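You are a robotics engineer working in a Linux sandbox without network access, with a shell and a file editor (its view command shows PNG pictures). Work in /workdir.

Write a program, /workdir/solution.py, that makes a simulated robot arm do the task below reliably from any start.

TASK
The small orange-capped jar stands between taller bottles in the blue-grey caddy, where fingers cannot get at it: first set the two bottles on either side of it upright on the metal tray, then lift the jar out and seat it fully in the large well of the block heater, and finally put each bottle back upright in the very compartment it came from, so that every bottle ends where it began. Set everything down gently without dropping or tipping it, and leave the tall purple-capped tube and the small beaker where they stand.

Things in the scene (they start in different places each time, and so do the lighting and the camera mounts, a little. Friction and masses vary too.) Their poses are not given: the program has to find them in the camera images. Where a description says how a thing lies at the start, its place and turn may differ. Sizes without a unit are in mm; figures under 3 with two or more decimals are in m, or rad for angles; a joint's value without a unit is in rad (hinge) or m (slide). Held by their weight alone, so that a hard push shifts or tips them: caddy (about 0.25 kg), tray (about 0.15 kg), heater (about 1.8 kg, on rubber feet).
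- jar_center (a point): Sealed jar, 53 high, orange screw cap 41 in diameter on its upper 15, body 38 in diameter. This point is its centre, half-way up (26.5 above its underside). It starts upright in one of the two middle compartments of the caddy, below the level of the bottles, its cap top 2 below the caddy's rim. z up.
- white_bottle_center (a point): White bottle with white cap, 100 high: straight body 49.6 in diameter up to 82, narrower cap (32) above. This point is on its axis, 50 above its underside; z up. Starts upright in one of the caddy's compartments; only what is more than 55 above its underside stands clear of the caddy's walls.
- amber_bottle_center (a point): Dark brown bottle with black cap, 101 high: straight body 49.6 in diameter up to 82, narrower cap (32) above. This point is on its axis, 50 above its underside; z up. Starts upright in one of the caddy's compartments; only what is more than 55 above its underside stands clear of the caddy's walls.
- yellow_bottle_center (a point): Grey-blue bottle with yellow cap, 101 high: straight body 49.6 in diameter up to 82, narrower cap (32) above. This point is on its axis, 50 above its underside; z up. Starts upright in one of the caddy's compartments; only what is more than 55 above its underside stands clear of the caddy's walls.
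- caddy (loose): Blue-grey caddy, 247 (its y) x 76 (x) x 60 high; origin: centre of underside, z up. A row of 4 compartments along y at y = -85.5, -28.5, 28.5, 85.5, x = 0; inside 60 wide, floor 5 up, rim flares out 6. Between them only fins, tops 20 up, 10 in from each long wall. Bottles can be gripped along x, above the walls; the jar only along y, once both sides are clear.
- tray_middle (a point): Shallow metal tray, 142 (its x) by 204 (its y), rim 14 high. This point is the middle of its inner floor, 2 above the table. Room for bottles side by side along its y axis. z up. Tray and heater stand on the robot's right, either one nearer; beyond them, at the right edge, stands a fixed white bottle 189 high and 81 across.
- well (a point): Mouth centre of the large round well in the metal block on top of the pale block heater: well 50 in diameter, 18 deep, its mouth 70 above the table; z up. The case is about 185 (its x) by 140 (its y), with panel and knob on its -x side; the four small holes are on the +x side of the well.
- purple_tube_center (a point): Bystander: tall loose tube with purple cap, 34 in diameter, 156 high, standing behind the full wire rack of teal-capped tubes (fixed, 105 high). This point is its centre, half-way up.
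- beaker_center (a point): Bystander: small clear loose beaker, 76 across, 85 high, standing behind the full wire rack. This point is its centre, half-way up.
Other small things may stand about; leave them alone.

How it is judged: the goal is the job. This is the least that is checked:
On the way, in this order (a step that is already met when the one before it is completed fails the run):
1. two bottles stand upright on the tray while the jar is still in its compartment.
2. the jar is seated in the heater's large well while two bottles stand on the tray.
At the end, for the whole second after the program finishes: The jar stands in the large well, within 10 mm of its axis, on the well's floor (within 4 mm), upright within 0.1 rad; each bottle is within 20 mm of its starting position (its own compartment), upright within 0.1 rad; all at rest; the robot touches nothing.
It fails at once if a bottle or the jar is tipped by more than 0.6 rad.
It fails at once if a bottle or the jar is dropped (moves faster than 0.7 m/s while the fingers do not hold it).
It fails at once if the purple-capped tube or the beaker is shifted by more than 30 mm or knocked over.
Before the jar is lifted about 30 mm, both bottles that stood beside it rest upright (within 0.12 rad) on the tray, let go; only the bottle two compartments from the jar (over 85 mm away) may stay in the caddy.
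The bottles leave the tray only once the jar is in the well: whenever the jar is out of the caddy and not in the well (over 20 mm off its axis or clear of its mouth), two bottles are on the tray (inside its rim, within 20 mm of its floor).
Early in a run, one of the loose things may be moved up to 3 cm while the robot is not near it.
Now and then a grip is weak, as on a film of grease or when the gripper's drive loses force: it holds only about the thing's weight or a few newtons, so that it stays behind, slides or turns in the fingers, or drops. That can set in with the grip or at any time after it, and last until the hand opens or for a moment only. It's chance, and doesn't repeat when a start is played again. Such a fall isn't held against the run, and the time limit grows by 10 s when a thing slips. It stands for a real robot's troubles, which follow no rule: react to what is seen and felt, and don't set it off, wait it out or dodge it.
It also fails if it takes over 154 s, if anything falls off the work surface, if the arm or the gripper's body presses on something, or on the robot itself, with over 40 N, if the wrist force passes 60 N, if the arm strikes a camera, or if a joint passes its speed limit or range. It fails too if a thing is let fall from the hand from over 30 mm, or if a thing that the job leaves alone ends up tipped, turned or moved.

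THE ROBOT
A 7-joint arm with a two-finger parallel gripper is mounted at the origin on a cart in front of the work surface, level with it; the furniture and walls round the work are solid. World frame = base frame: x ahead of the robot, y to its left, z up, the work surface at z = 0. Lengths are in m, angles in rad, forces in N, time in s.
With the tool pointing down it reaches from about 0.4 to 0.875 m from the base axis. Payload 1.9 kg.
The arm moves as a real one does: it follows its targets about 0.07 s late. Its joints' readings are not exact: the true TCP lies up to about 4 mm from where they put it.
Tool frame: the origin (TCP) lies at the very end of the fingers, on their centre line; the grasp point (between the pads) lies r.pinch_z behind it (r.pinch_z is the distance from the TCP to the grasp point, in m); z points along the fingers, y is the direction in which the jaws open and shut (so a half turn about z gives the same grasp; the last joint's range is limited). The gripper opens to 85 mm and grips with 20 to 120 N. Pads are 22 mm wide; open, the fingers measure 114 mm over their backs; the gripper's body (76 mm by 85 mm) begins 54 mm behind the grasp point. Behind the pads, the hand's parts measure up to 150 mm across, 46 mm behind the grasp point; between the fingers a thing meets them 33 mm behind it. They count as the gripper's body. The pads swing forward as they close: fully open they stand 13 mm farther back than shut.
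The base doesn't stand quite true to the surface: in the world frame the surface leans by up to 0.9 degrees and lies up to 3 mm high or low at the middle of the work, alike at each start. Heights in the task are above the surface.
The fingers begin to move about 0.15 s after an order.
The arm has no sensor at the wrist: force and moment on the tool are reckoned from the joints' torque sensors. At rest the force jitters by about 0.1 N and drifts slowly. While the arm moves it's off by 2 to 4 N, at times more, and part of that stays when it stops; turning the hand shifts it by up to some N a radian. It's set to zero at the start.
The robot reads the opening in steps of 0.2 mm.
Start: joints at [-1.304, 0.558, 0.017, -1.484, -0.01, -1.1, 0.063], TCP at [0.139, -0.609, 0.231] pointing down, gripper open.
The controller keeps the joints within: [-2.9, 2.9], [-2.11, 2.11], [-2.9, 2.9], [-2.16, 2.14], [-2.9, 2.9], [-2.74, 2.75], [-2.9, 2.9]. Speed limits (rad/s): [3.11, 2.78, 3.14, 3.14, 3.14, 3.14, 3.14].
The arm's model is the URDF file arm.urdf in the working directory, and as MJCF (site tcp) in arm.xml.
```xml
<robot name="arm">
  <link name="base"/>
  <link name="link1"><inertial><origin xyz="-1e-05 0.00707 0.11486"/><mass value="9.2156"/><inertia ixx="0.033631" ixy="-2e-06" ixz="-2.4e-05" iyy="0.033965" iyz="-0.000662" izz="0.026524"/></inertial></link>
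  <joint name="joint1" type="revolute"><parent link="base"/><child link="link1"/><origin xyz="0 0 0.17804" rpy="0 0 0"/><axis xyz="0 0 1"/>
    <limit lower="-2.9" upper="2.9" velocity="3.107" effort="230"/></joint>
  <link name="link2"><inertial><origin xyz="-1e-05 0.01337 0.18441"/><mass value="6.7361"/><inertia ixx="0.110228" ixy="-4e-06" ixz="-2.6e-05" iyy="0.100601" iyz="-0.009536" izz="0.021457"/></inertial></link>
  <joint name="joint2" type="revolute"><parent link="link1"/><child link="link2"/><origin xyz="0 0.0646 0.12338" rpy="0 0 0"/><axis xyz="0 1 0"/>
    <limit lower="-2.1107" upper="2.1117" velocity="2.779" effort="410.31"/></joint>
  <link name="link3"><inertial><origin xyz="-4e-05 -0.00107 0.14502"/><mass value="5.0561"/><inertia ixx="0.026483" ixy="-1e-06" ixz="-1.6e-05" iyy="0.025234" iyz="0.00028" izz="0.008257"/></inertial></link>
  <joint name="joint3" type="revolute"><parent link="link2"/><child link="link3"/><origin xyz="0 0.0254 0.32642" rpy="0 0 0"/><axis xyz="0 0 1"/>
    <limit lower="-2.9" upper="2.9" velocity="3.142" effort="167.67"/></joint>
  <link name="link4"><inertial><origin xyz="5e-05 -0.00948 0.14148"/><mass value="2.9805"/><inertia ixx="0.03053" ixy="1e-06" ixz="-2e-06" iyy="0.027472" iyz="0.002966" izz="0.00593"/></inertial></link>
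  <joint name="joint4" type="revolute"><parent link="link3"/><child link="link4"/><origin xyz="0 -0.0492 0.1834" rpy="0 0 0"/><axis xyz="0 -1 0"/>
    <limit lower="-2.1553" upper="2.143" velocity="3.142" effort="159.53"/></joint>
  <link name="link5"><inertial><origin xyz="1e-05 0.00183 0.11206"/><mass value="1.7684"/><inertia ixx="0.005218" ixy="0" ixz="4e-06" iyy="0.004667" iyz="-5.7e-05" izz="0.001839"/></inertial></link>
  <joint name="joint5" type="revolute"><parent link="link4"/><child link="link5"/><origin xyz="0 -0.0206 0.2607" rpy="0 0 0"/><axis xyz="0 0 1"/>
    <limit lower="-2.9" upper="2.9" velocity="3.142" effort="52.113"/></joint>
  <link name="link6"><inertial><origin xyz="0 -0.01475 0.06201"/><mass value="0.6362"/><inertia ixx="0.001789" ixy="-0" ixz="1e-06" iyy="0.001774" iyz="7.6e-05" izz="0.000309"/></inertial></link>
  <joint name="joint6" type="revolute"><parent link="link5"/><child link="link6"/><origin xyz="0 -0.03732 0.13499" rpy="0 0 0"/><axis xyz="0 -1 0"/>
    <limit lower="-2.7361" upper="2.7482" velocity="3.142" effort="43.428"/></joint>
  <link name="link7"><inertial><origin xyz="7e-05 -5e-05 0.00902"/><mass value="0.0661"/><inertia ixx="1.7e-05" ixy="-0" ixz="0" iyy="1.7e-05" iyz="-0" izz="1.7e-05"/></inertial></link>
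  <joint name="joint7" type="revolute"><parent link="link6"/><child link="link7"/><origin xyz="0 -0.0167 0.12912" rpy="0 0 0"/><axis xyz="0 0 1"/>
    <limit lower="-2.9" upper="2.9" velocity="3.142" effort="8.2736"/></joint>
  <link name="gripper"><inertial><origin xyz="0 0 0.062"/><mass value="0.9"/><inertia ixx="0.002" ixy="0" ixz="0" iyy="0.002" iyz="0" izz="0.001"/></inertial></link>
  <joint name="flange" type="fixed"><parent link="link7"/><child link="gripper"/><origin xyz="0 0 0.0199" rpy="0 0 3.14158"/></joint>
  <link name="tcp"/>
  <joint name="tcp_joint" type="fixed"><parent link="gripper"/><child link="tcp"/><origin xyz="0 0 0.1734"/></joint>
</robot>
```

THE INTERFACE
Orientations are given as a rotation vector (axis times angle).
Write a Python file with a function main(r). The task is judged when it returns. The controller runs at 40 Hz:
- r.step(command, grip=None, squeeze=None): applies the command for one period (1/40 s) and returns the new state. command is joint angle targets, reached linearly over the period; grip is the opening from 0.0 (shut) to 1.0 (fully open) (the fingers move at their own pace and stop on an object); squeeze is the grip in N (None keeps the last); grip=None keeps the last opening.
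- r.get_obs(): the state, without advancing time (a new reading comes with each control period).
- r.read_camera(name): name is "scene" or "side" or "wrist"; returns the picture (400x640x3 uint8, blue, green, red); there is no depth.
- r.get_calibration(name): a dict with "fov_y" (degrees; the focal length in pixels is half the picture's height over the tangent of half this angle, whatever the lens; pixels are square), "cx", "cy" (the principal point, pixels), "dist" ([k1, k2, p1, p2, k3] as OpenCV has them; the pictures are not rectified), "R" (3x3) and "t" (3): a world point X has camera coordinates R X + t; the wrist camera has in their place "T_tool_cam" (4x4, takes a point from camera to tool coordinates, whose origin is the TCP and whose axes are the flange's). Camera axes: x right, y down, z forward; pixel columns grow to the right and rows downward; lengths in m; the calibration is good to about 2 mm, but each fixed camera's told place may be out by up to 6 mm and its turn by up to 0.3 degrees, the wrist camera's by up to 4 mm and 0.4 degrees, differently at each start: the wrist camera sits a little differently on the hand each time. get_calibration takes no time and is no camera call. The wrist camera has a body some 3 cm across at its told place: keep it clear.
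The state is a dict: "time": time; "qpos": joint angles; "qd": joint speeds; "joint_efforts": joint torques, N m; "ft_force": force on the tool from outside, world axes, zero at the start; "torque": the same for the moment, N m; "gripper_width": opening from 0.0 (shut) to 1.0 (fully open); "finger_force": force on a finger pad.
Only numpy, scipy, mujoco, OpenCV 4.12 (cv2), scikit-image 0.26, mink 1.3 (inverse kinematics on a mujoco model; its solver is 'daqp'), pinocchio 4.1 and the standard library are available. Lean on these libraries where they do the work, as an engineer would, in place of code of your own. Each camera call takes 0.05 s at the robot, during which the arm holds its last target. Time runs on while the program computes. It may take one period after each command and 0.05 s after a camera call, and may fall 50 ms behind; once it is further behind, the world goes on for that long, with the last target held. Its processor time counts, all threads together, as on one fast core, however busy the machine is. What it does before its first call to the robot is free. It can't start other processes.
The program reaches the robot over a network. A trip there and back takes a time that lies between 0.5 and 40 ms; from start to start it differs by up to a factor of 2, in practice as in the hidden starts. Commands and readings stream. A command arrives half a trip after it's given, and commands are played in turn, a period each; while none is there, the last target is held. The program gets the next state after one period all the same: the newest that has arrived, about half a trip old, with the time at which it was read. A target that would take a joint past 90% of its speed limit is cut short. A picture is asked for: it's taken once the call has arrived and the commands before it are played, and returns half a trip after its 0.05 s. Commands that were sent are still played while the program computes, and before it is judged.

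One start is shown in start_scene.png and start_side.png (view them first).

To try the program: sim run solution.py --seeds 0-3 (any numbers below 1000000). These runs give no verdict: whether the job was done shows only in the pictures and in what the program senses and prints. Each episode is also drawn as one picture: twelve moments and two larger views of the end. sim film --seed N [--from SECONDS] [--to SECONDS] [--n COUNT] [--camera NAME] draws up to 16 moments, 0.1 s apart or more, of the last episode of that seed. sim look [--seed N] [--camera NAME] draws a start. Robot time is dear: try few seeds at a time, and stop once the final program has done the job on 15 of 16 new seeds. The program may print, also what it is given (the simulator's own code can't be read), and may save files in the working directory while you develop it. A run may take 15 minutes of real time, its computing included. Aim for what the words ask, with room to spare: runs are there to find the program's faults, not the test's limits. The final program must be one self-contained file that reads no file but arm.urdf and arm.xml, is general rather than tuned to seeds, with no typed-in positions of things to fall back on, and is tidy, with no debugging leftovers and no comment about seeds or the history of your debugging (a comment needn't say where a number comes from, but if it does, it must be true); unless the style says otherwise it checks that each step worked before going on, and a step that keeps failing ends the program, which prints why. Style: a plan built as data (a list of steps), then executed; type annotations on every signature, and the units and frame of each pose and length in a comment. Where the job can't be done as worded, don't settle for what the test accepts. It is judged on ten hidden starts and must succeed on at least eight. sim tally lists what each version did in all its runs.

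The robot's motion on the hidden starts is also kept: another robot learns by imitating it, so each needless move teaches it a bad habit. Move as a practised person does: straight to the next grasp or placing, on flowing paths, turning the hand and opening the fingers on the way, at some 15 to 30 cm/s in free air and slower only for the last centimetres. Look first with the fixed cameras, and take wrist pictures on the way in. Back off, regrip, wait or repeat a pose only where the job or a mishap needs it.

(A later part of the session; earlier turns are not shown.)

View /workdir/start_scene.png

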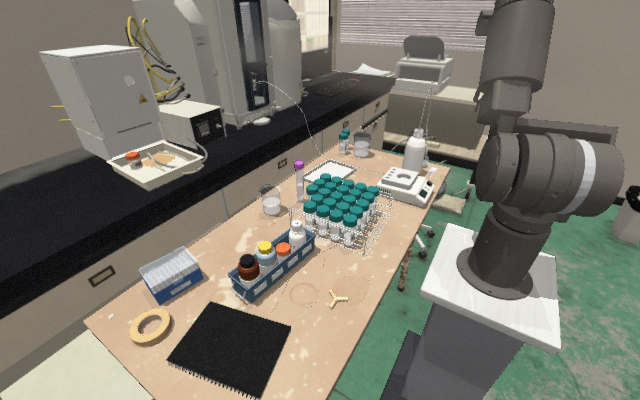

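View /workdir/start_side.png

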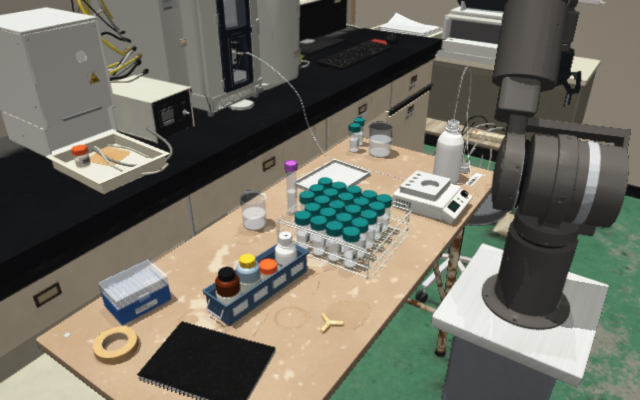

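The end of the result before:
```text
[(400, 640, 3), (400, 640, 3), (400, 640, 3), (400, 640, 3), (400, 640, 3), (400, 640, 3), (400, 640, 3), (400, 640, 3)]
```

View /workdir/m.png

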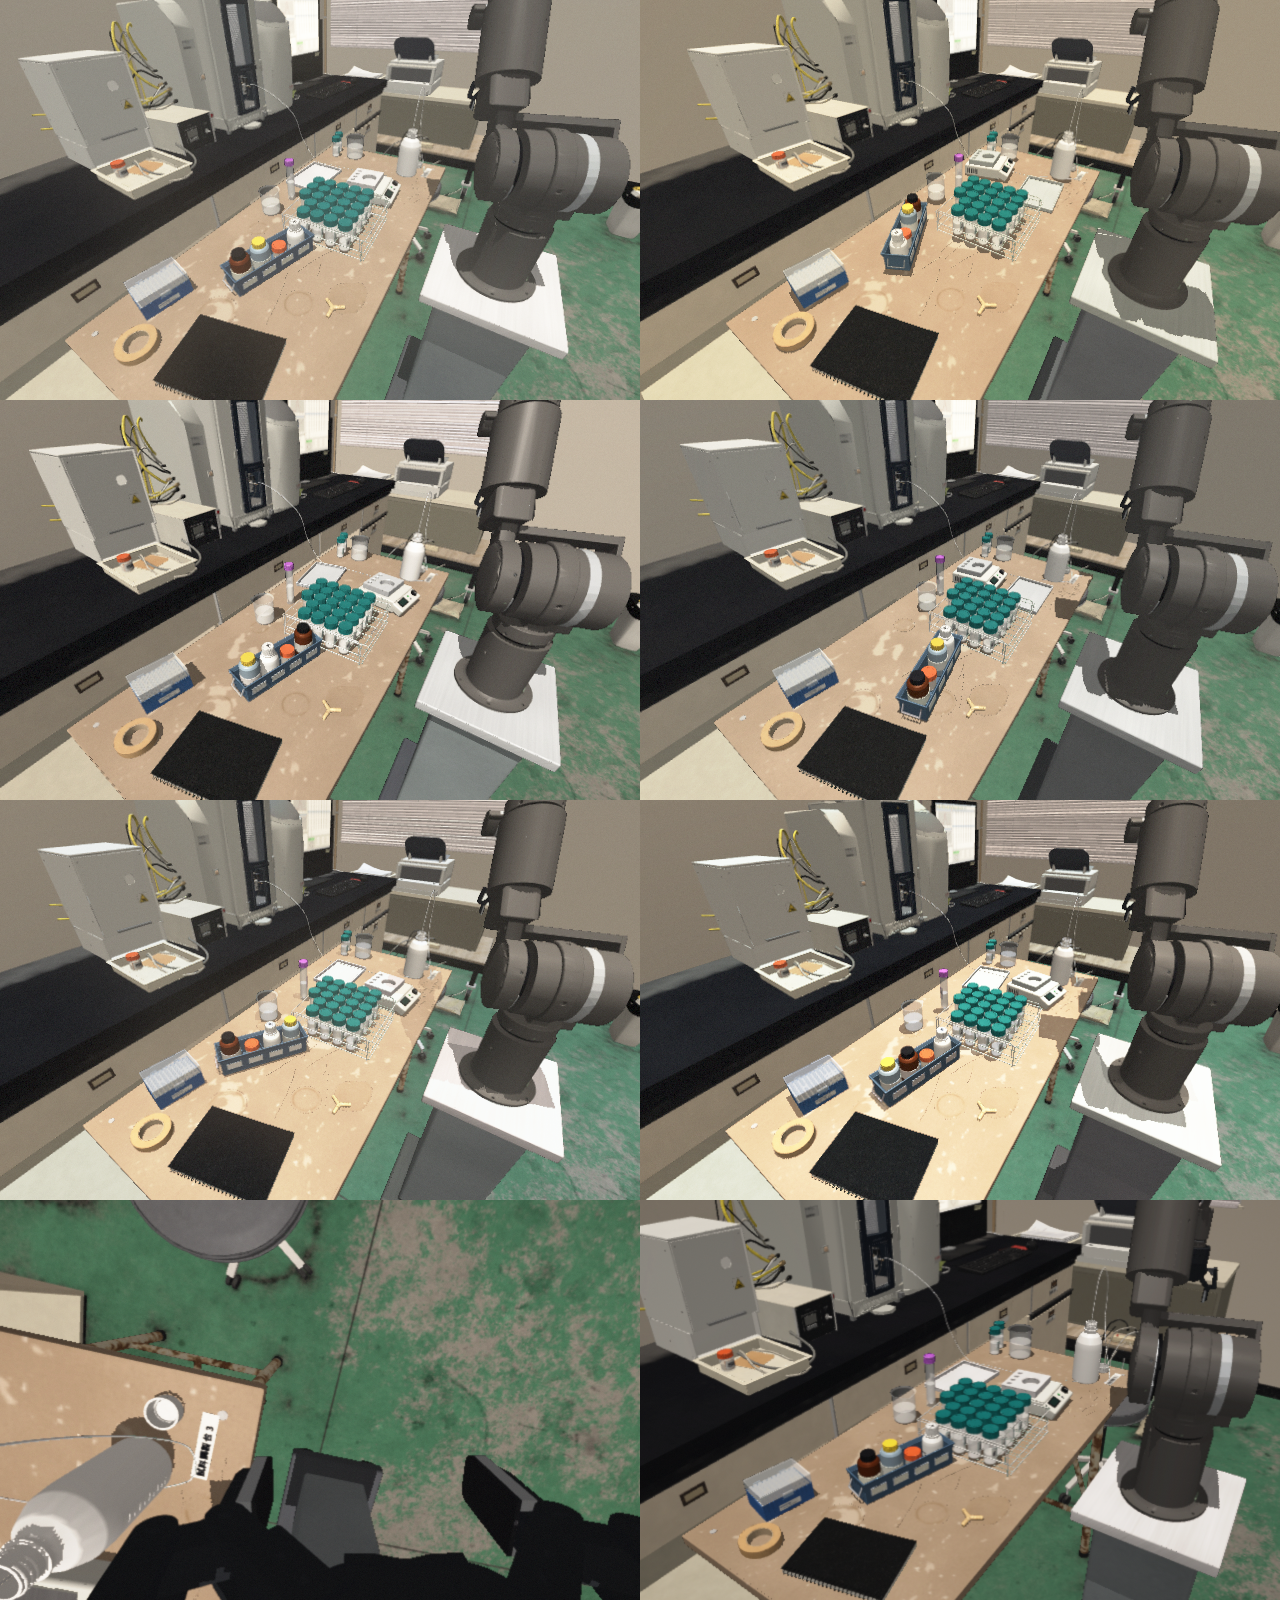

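```bash
cd /workdir; mkdir -p dev; cat > dev/probe0.py <<'E'
import numpy as np, cv2, pickle
def main(r):
    np.set_printoptions(precision=4,suppress=True)
    print(r.pinch_z, [a for a in dir(r) if not a.startswith('_')])
    print(r.get_obs())
    d={}
    for n in ['scene','side','wrist']:
        print(n,r.get_calibration(n)); d[n]=(r.get_calibration(n),r.read_camera(n))
    pickle.dump(d,open('/workdir/dev/p0.pkl','wb'))
E
sim run dev/probe0.py --seeds 0; ls dev; sim tally
```

```text
seed 0: ran (1.56 s)
  peaks (forces smoothed over 0.04 s; joint_speed as a share of its limit): {'wrist_N': 0.01, 'joint_speed': 0.0}
  printed:
    0.0187 ['MotionError', 'get_calibration', 'get_obs', 'pinch_z', 'read_camera', 'step']
    {'time': 0.0, 'qpos': array([-1.3038,  0.5589,  0.0174, -1.4848, -0.0102, -1.0996,  0.0626]), 'qd': array([-0.0025, -0.0009, -0.0021, -0.0002,  0.0011,  0.004 ,  0.0005]), 'joint_efforts': array([  0.2067, -50.4674,  -2.3132,  19.8404,  -0.7099,   0.0085,
             0.0043]), 'ft_force': array([0., 0., 0.]), 'torque': array([-0.0034, -0.0022, -0.0052]), 'finger_force': 0.0, 'gripper_width': 1.0009133489461357}
    scene {'fov_y': 69.98847770626053, 'cx': 315.4733088946653, 'cy': 200.70560702025702, 'dist': array([-0.0266,  0.    ,  0.    ,  0.    ,  0.    ]), 'R': array([[-0.8586, -0.5123, -0.0178],
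           [-0.2755,  0.4905, -0.8268],
           [ 0.4323, -0.705 , -0.5623]]), 't': array([0.4581, 0.1873, 0.7383])}
    side {'fov_y': 42.46629592509153, 'cx': 317.0155044419345, 'cy': 201.35067253393066, 'dist': array([-0.0446,  0.    ,  0.    ,  0.    ,  0.    ]), 'R': array([[-0.8261, -0.5634, -0.0106],
           [-0.2755,  0.4203, -0.8646],
           [ 0.4915, -0.7113, -0.5024]]), 't': array([0.454 , 0.1952, 1.1276])}
    wrist {'fov_y': 64.46803170109126, 'cx': 321.2030250893264, 'cy': 199.61956015236626, 'dist': array([0.004, 0.   , 0.   , 0.   , 0.   ]), 'T_tool_cam': array([[ 0.0006, -0.9623, -0.2719,  0.0687],
           [ 1.    ,  0.0007, -0.0002, -0.0186],
           [ 0.0004, -0.2719,  0.9623, -0.1417],
           [ 0.    ,  0.    ,  0.    ,  1.    ]])}
1 run
p0.pkl
probe0.py
version 1, dev/probe0.py: 1 runs, on seeds 0; peak wrist force 0 N, highest fall 0 mm, largest shift of a thing to be left alone 0 mm
The program as it stands hasn't run.
```

```bash
cd /workdir; cat > dev/a.py <<'E'
import numpy as np, cv2, pickle, mujoco
np.set_printoptions(precision=4,suppress=True)
m=mujoco.MjModel.from_xml_path('arm.xml');d=mujoco.MjData(m)
d.qpos[:]=[-1.304, 0.558, 0.017, -1.484, -0.01, -1.1, 0.063];mujoco.mj_kinematics(m,d)
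print(d.site_xpos,d.site_xmat.reshape(3,3))
D=pickle.load(open('dev/p0.pkl','rb'))
out=[]
for n in ['scene','side']:
    c,im=D[n]
    print(-c['R'].T@c['t'])
    f=200/np.tan(np.radians(c['fov_y'])/2);K=np.array([[f,0,c['cx']],[0,f,c['cy']],[0,0,1]])
    X,Y=np.meshgrid(np.arange(1.0,0.2,-.001),np.arange(0.8,-0.8,-.001),indexing='ij')
    P=np.stack([X,Y,0*X],-1).reshape(-1,3)
    uv=cv2.projectPoints(P,cv2.Rodrigues(c['R'])[0],c['t'],K,c['dist'])[0].reshape(X.shape+(2,)).astype('f4')
    o=cv2.remap(im,uv[...,0],uv[...,1],cv2.INTER_CUBIC)
    for k in range(0,1600,100):
        cv2.line(o,(k,0),(k,800),(255,255,0),1);cv2.putText(o,f'{.8-k/1000:.1f}',(k,12),0,.5,(0,255,255))
    for k in range(0,800,100):
        cv2.line(o,(0,k),(1600,k),(255,255,0),1);cv2.putText(o,f'{1-k/1000:.1f}',(0,k),0,.5,(0,255,255))
    out.append(o)
cv2.imwrite('m.png',np.vstack(out))
E
python dev/a.py
```

View /workdir/m.png

```text
[[ 0.1385 -0.6094  0.2313]] [[ 0.2209 -0.9753 -0.    ]
 [-0.9753 -0.2209  0.0003]
 [-0.0003 -0.0001 -1.    ]]
[0.1258 0.6633 0.5781]
[-0.1254  0.9759  0.7401]
```

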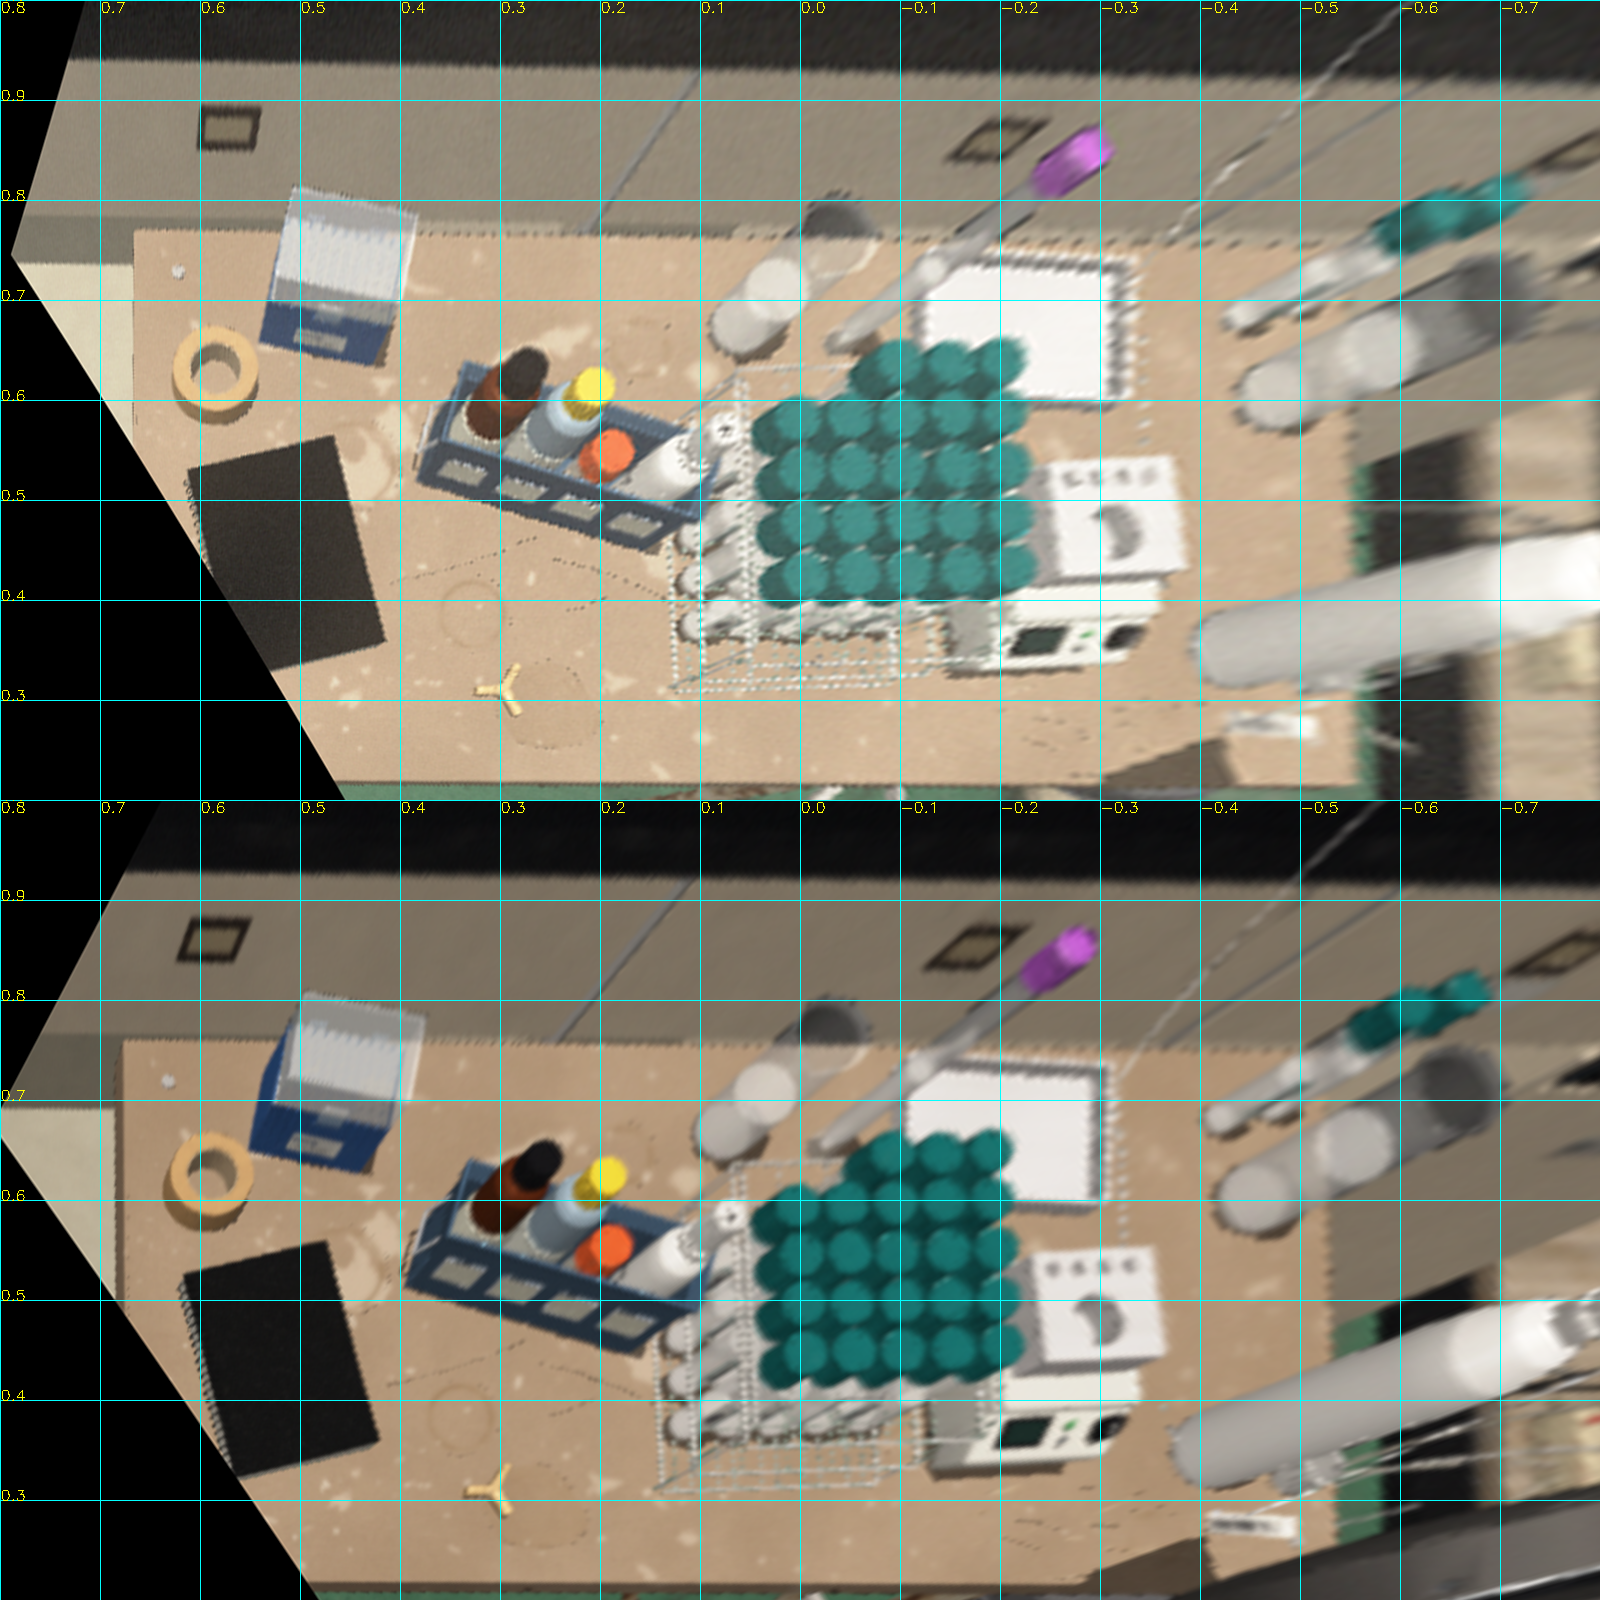

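```bash
cd /workdir; cat > dev/survey.py <<'E'
import numpy as np, cv2, pickle, mujoco, mink, time, os
m=mujoco.MjModel.from_xml_path('arm.xml')
cfg=mink.Configuration(m)
ft=mink.FrameTask('tcp','site',1.0,1.0)
pt=mink.PostureTask(m,cost=np.array([0,0,1.0,0,0,0,0]))
def Rz(p): return np.array([[np.cos(p),np.sin(p),0],[np.sin(p),-np.cos(p),0],[0,0,-1.]])
def ik(p,q):
    cfg.update(q); ft.set_target(mink.SE3.from_rotation_and_translation(mink.SO3.from_matrix(Rz(p[3])),p[:3]))
    for i in range(2):
        cfg.integrate_inplace(mink.solve_ik(cfg,[ft,pt],1.0,'daqp',1e-6),1.0)
    return cfg.q.copy()
def main(r):
    o=r.get_obs(); q=o['qpos'].copy(); pt.set_target(q)
    cfg.update(q); T=cfg.get_transform_frame_to_world('tcp','site').as_matrix()
    p=np.r_[T[:3,3],np.arctan2(T[1,0],T[0,0])]
    D={'cal':{n:r.get_calibration(n) for n in ['scene','side','wrist']},'pics':[],'log':[]}
    for n in ['scene','side','wrist']: D[n]=r.read_camera(n)
    # coarse caddy from the orange cap
    c=D['cal']['side'];h=cv2.cvtColor(D['side'],cv2.COLOR_BGR2HSV)
    mk=((h[...,0]<12)&(h[...,1]>170)&(h[...,2]>150));mk[:215]=0;mk[:,350:]=0
    v,u=np.nonzero(mk);f=200/np.tan(np.radians(c['fov_y'])/2)
    d=c['R'].T@np.array([(np.median(u)-c['cx'])/f,(np.median(v)-c['cy'])/f,1]);C=-c['R'].T@c['t'];J=C+d*(0.058-C[2])/d[2]
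    print(J)
    W=[[.3,-.45,.40,-.7],[.50,-.25,.36,0],[.52,-.2,.27,1.57],[J[0],J[1],.26,1.57],[J[0],J[1]+.03,.16,1.57],[J[0],J[1],.16,0],[J[0],J[1],.26,0],[.44,-.2,.22,0],[.64,-.2,.22,0]]
    for w in W:
        w=np.array(w);n=int(40*max(np.linalg.norm((w-p)[:3])/.22,abs(w[3]-p[3])/.9,.7))
        for i in range(1,n+1):
            s=.5-.5*np.cos(np.pi*i/n); t0=time.process_time();q=ik(p+(w-p)*s,q);dt=time.process_time()-t0; o=r.step(q); D['log'].append((q,o,dt))
        p=w
        for i in range(5): o=r.step(q); D['log'].append((q,o,0))
        im=r.read_camera('wrist'); D['pics'].append((im,o,r.get_obs()))
    pickle.dump(D,open('/workdir/dev/sv_%d.pkl'%len([f for f in os.listdir('/workdir/dev') if f.startswith('sv_')]),'wb'))
E
sim run dev/survey.py --seeds 0;  sim run dev/survey.py --seeds 3; python -c "
import pickle,cv2,numpy as np
for k in (0,1):
    D=pickle.load(open(f'dev/sv_{k}.pkl','rb'));ims=[p[0] for p in D['pics']]
    cv2.imwrite(f'm{k}.png',np.vstack([np.hstack(ims[i:i+3]) for i in (0,3,6)]))
    print([(round(p[1]['time'],3),round(p[2]['time'],3)) for p in D['pics']], np.mean([l[2] for l in D['log']]))
"
```

View /workdir/m0.png

View /workdir/m1.png

```text
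seed 0: ran (15.9 s)
  peaks (forces smoothed over 0.04 s; joint_speed as a share of its limit): {'wrist_N': 1.55, 'joint_speed': 0.43}
  printed:
    [0.50061763 0.25526806 0.058     ]
seed 0 drawn, picture: /workdir/pics/film_2_0.png
1 run
seed 3: ran (16.22 s)
  peaks (forces smoothed over 0.04 s; joint_speed as a share of its limit): {'wrist_N': 1.44, 'joint_speed': 0.43}
  printed:
    [0.43818311 0.30292005 0.058     ]
seed 3 drawn, picture: /workdir/pics/film_3_3.png
1 run
[(1.642, 1.733), (3.133, 3.217), (5.067, 5.158), (7.333, 7.417), (8.242, 8.333), (10.183, 10.267), (11.092, 11.183), (13.383, 13.467), (14.492, 14.583)] 0.0002766407011070115
[(1.617, 1.692), (3.092, 3.167), (5.017, 5.092), (7.517, 7.592), (8.417, 8.492), (10.342, 10.417), (11.242, 11.317), (13.717, 13.8), (14.825, 14.908)] 0.00027241026785714185
```

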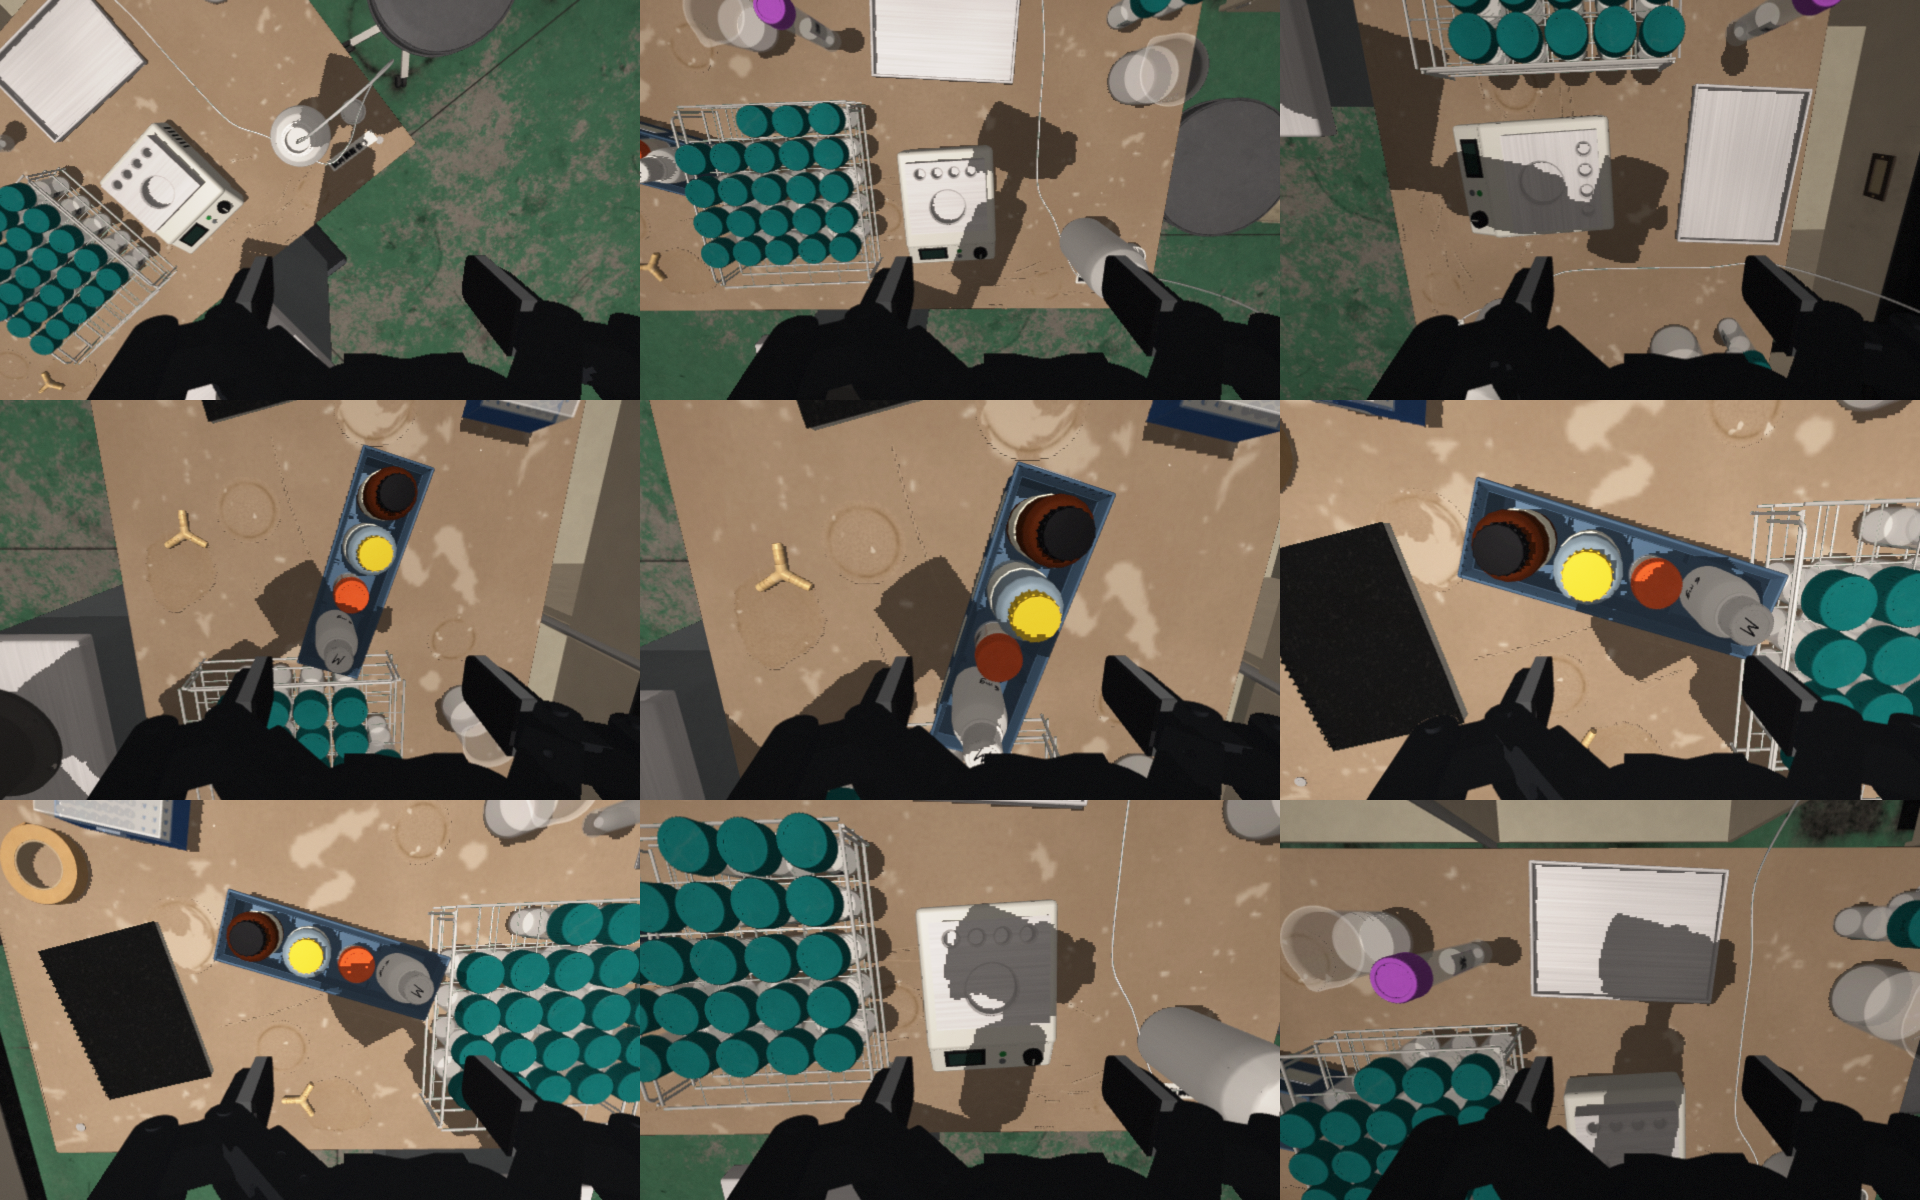

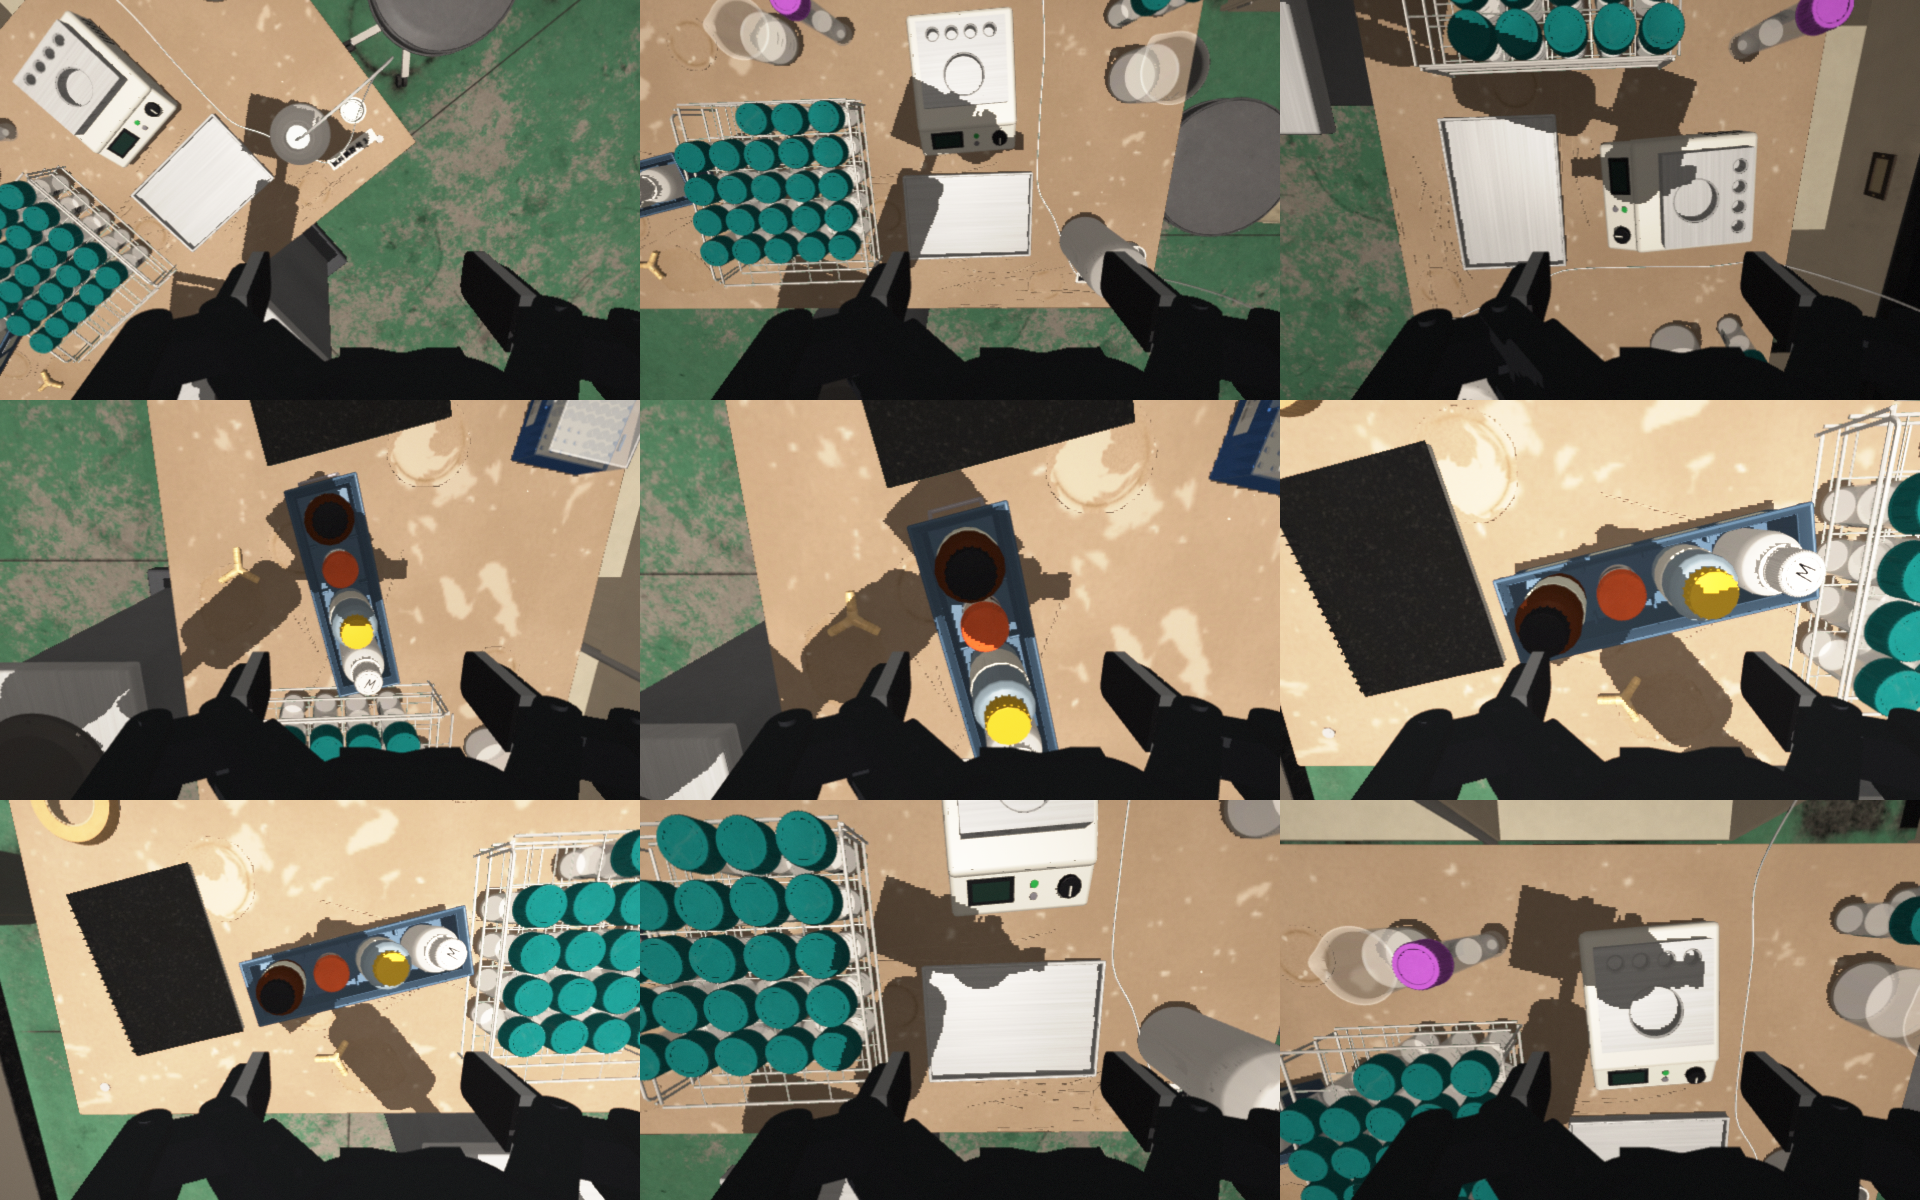

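```bash
cd /workdir; cat > dev/u.py <<'E'
import numpy as np, cv2, pickle, mujoco
np.set_printoptions(precision=4,suppress=True,linewidth=160)
m=mujoco.MjModel.from_xml_path('/workdir/arm.xml');d=mujoco.MjData(m)
def fk(q):
    d.qpos[:]=q;mujoco.mj_kinematics(m,d);T=np.eye(4);T[:3,:3]=d.site_xmat.reshape(3,3);T[:3,3]=d.site_xpos[0];return T
def KK(c):
    f=200/np.tan(np.radians(c['fov_y'])/2);return np.array([[f,0,c['cx']],[0,f,c['cy']],[0,0,1]])
def rect(im,c,R,t,z,x0,y0,h,res):
    a=np.arange(h,-h,-res);X,Y=np.meshgrid(x0+a,y0+a,indexing='ij')
    P=np.stack([X,Y,0*X+z],-1).reshape(-1,3)
    uv=cv2.projectPoints(P,cv2.Rodrigues(R)[0],t,KK(c),c['dist'])[0].reshape(X.shape+(2,)).astype('f4')
    return cv2.remap(im,uv[...,0],uv[...,1],cv2.INTER_CUBIC)
def wr(D,i):
    im,o,_=D['pics'][i];c=D['cal']['wrist'];T=np.linalg.inv(fk(o['qpos'])@c['T_tool_cam']);return im,c,T[:3,:3].copy(),T[:3,3].copy()
E
cat > dev/b.py <<'E'
from u import *
rows=[]
for k,(x,y),idx in [(0,(.45,-.2),[0,1,2,7]),(1,(.64,-.21),[0,1,2,8])]:
    D=pickle.load(open(f'dev/sv_{k}.pkl','rb'))
    r=[rect(*wr(D,i),.07,x,y,.12,.0004)[:600,:600] for i in idx]+[rect(D[n],D['cal'][n],D['cal'][n]['R'],D['cal'][n]['t'],.07,x,y,.12,.0004)[:600,:600] for n in ('scene','side')]
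    rows+= [np.hstack(r[:3]),np.hstack(r[3:])]
cv2.imwrite('m.png',np.vstack(rows))
E
python dev/b.py
```

View /workdir/m.png

View /workdir/pics/film_3_3.png

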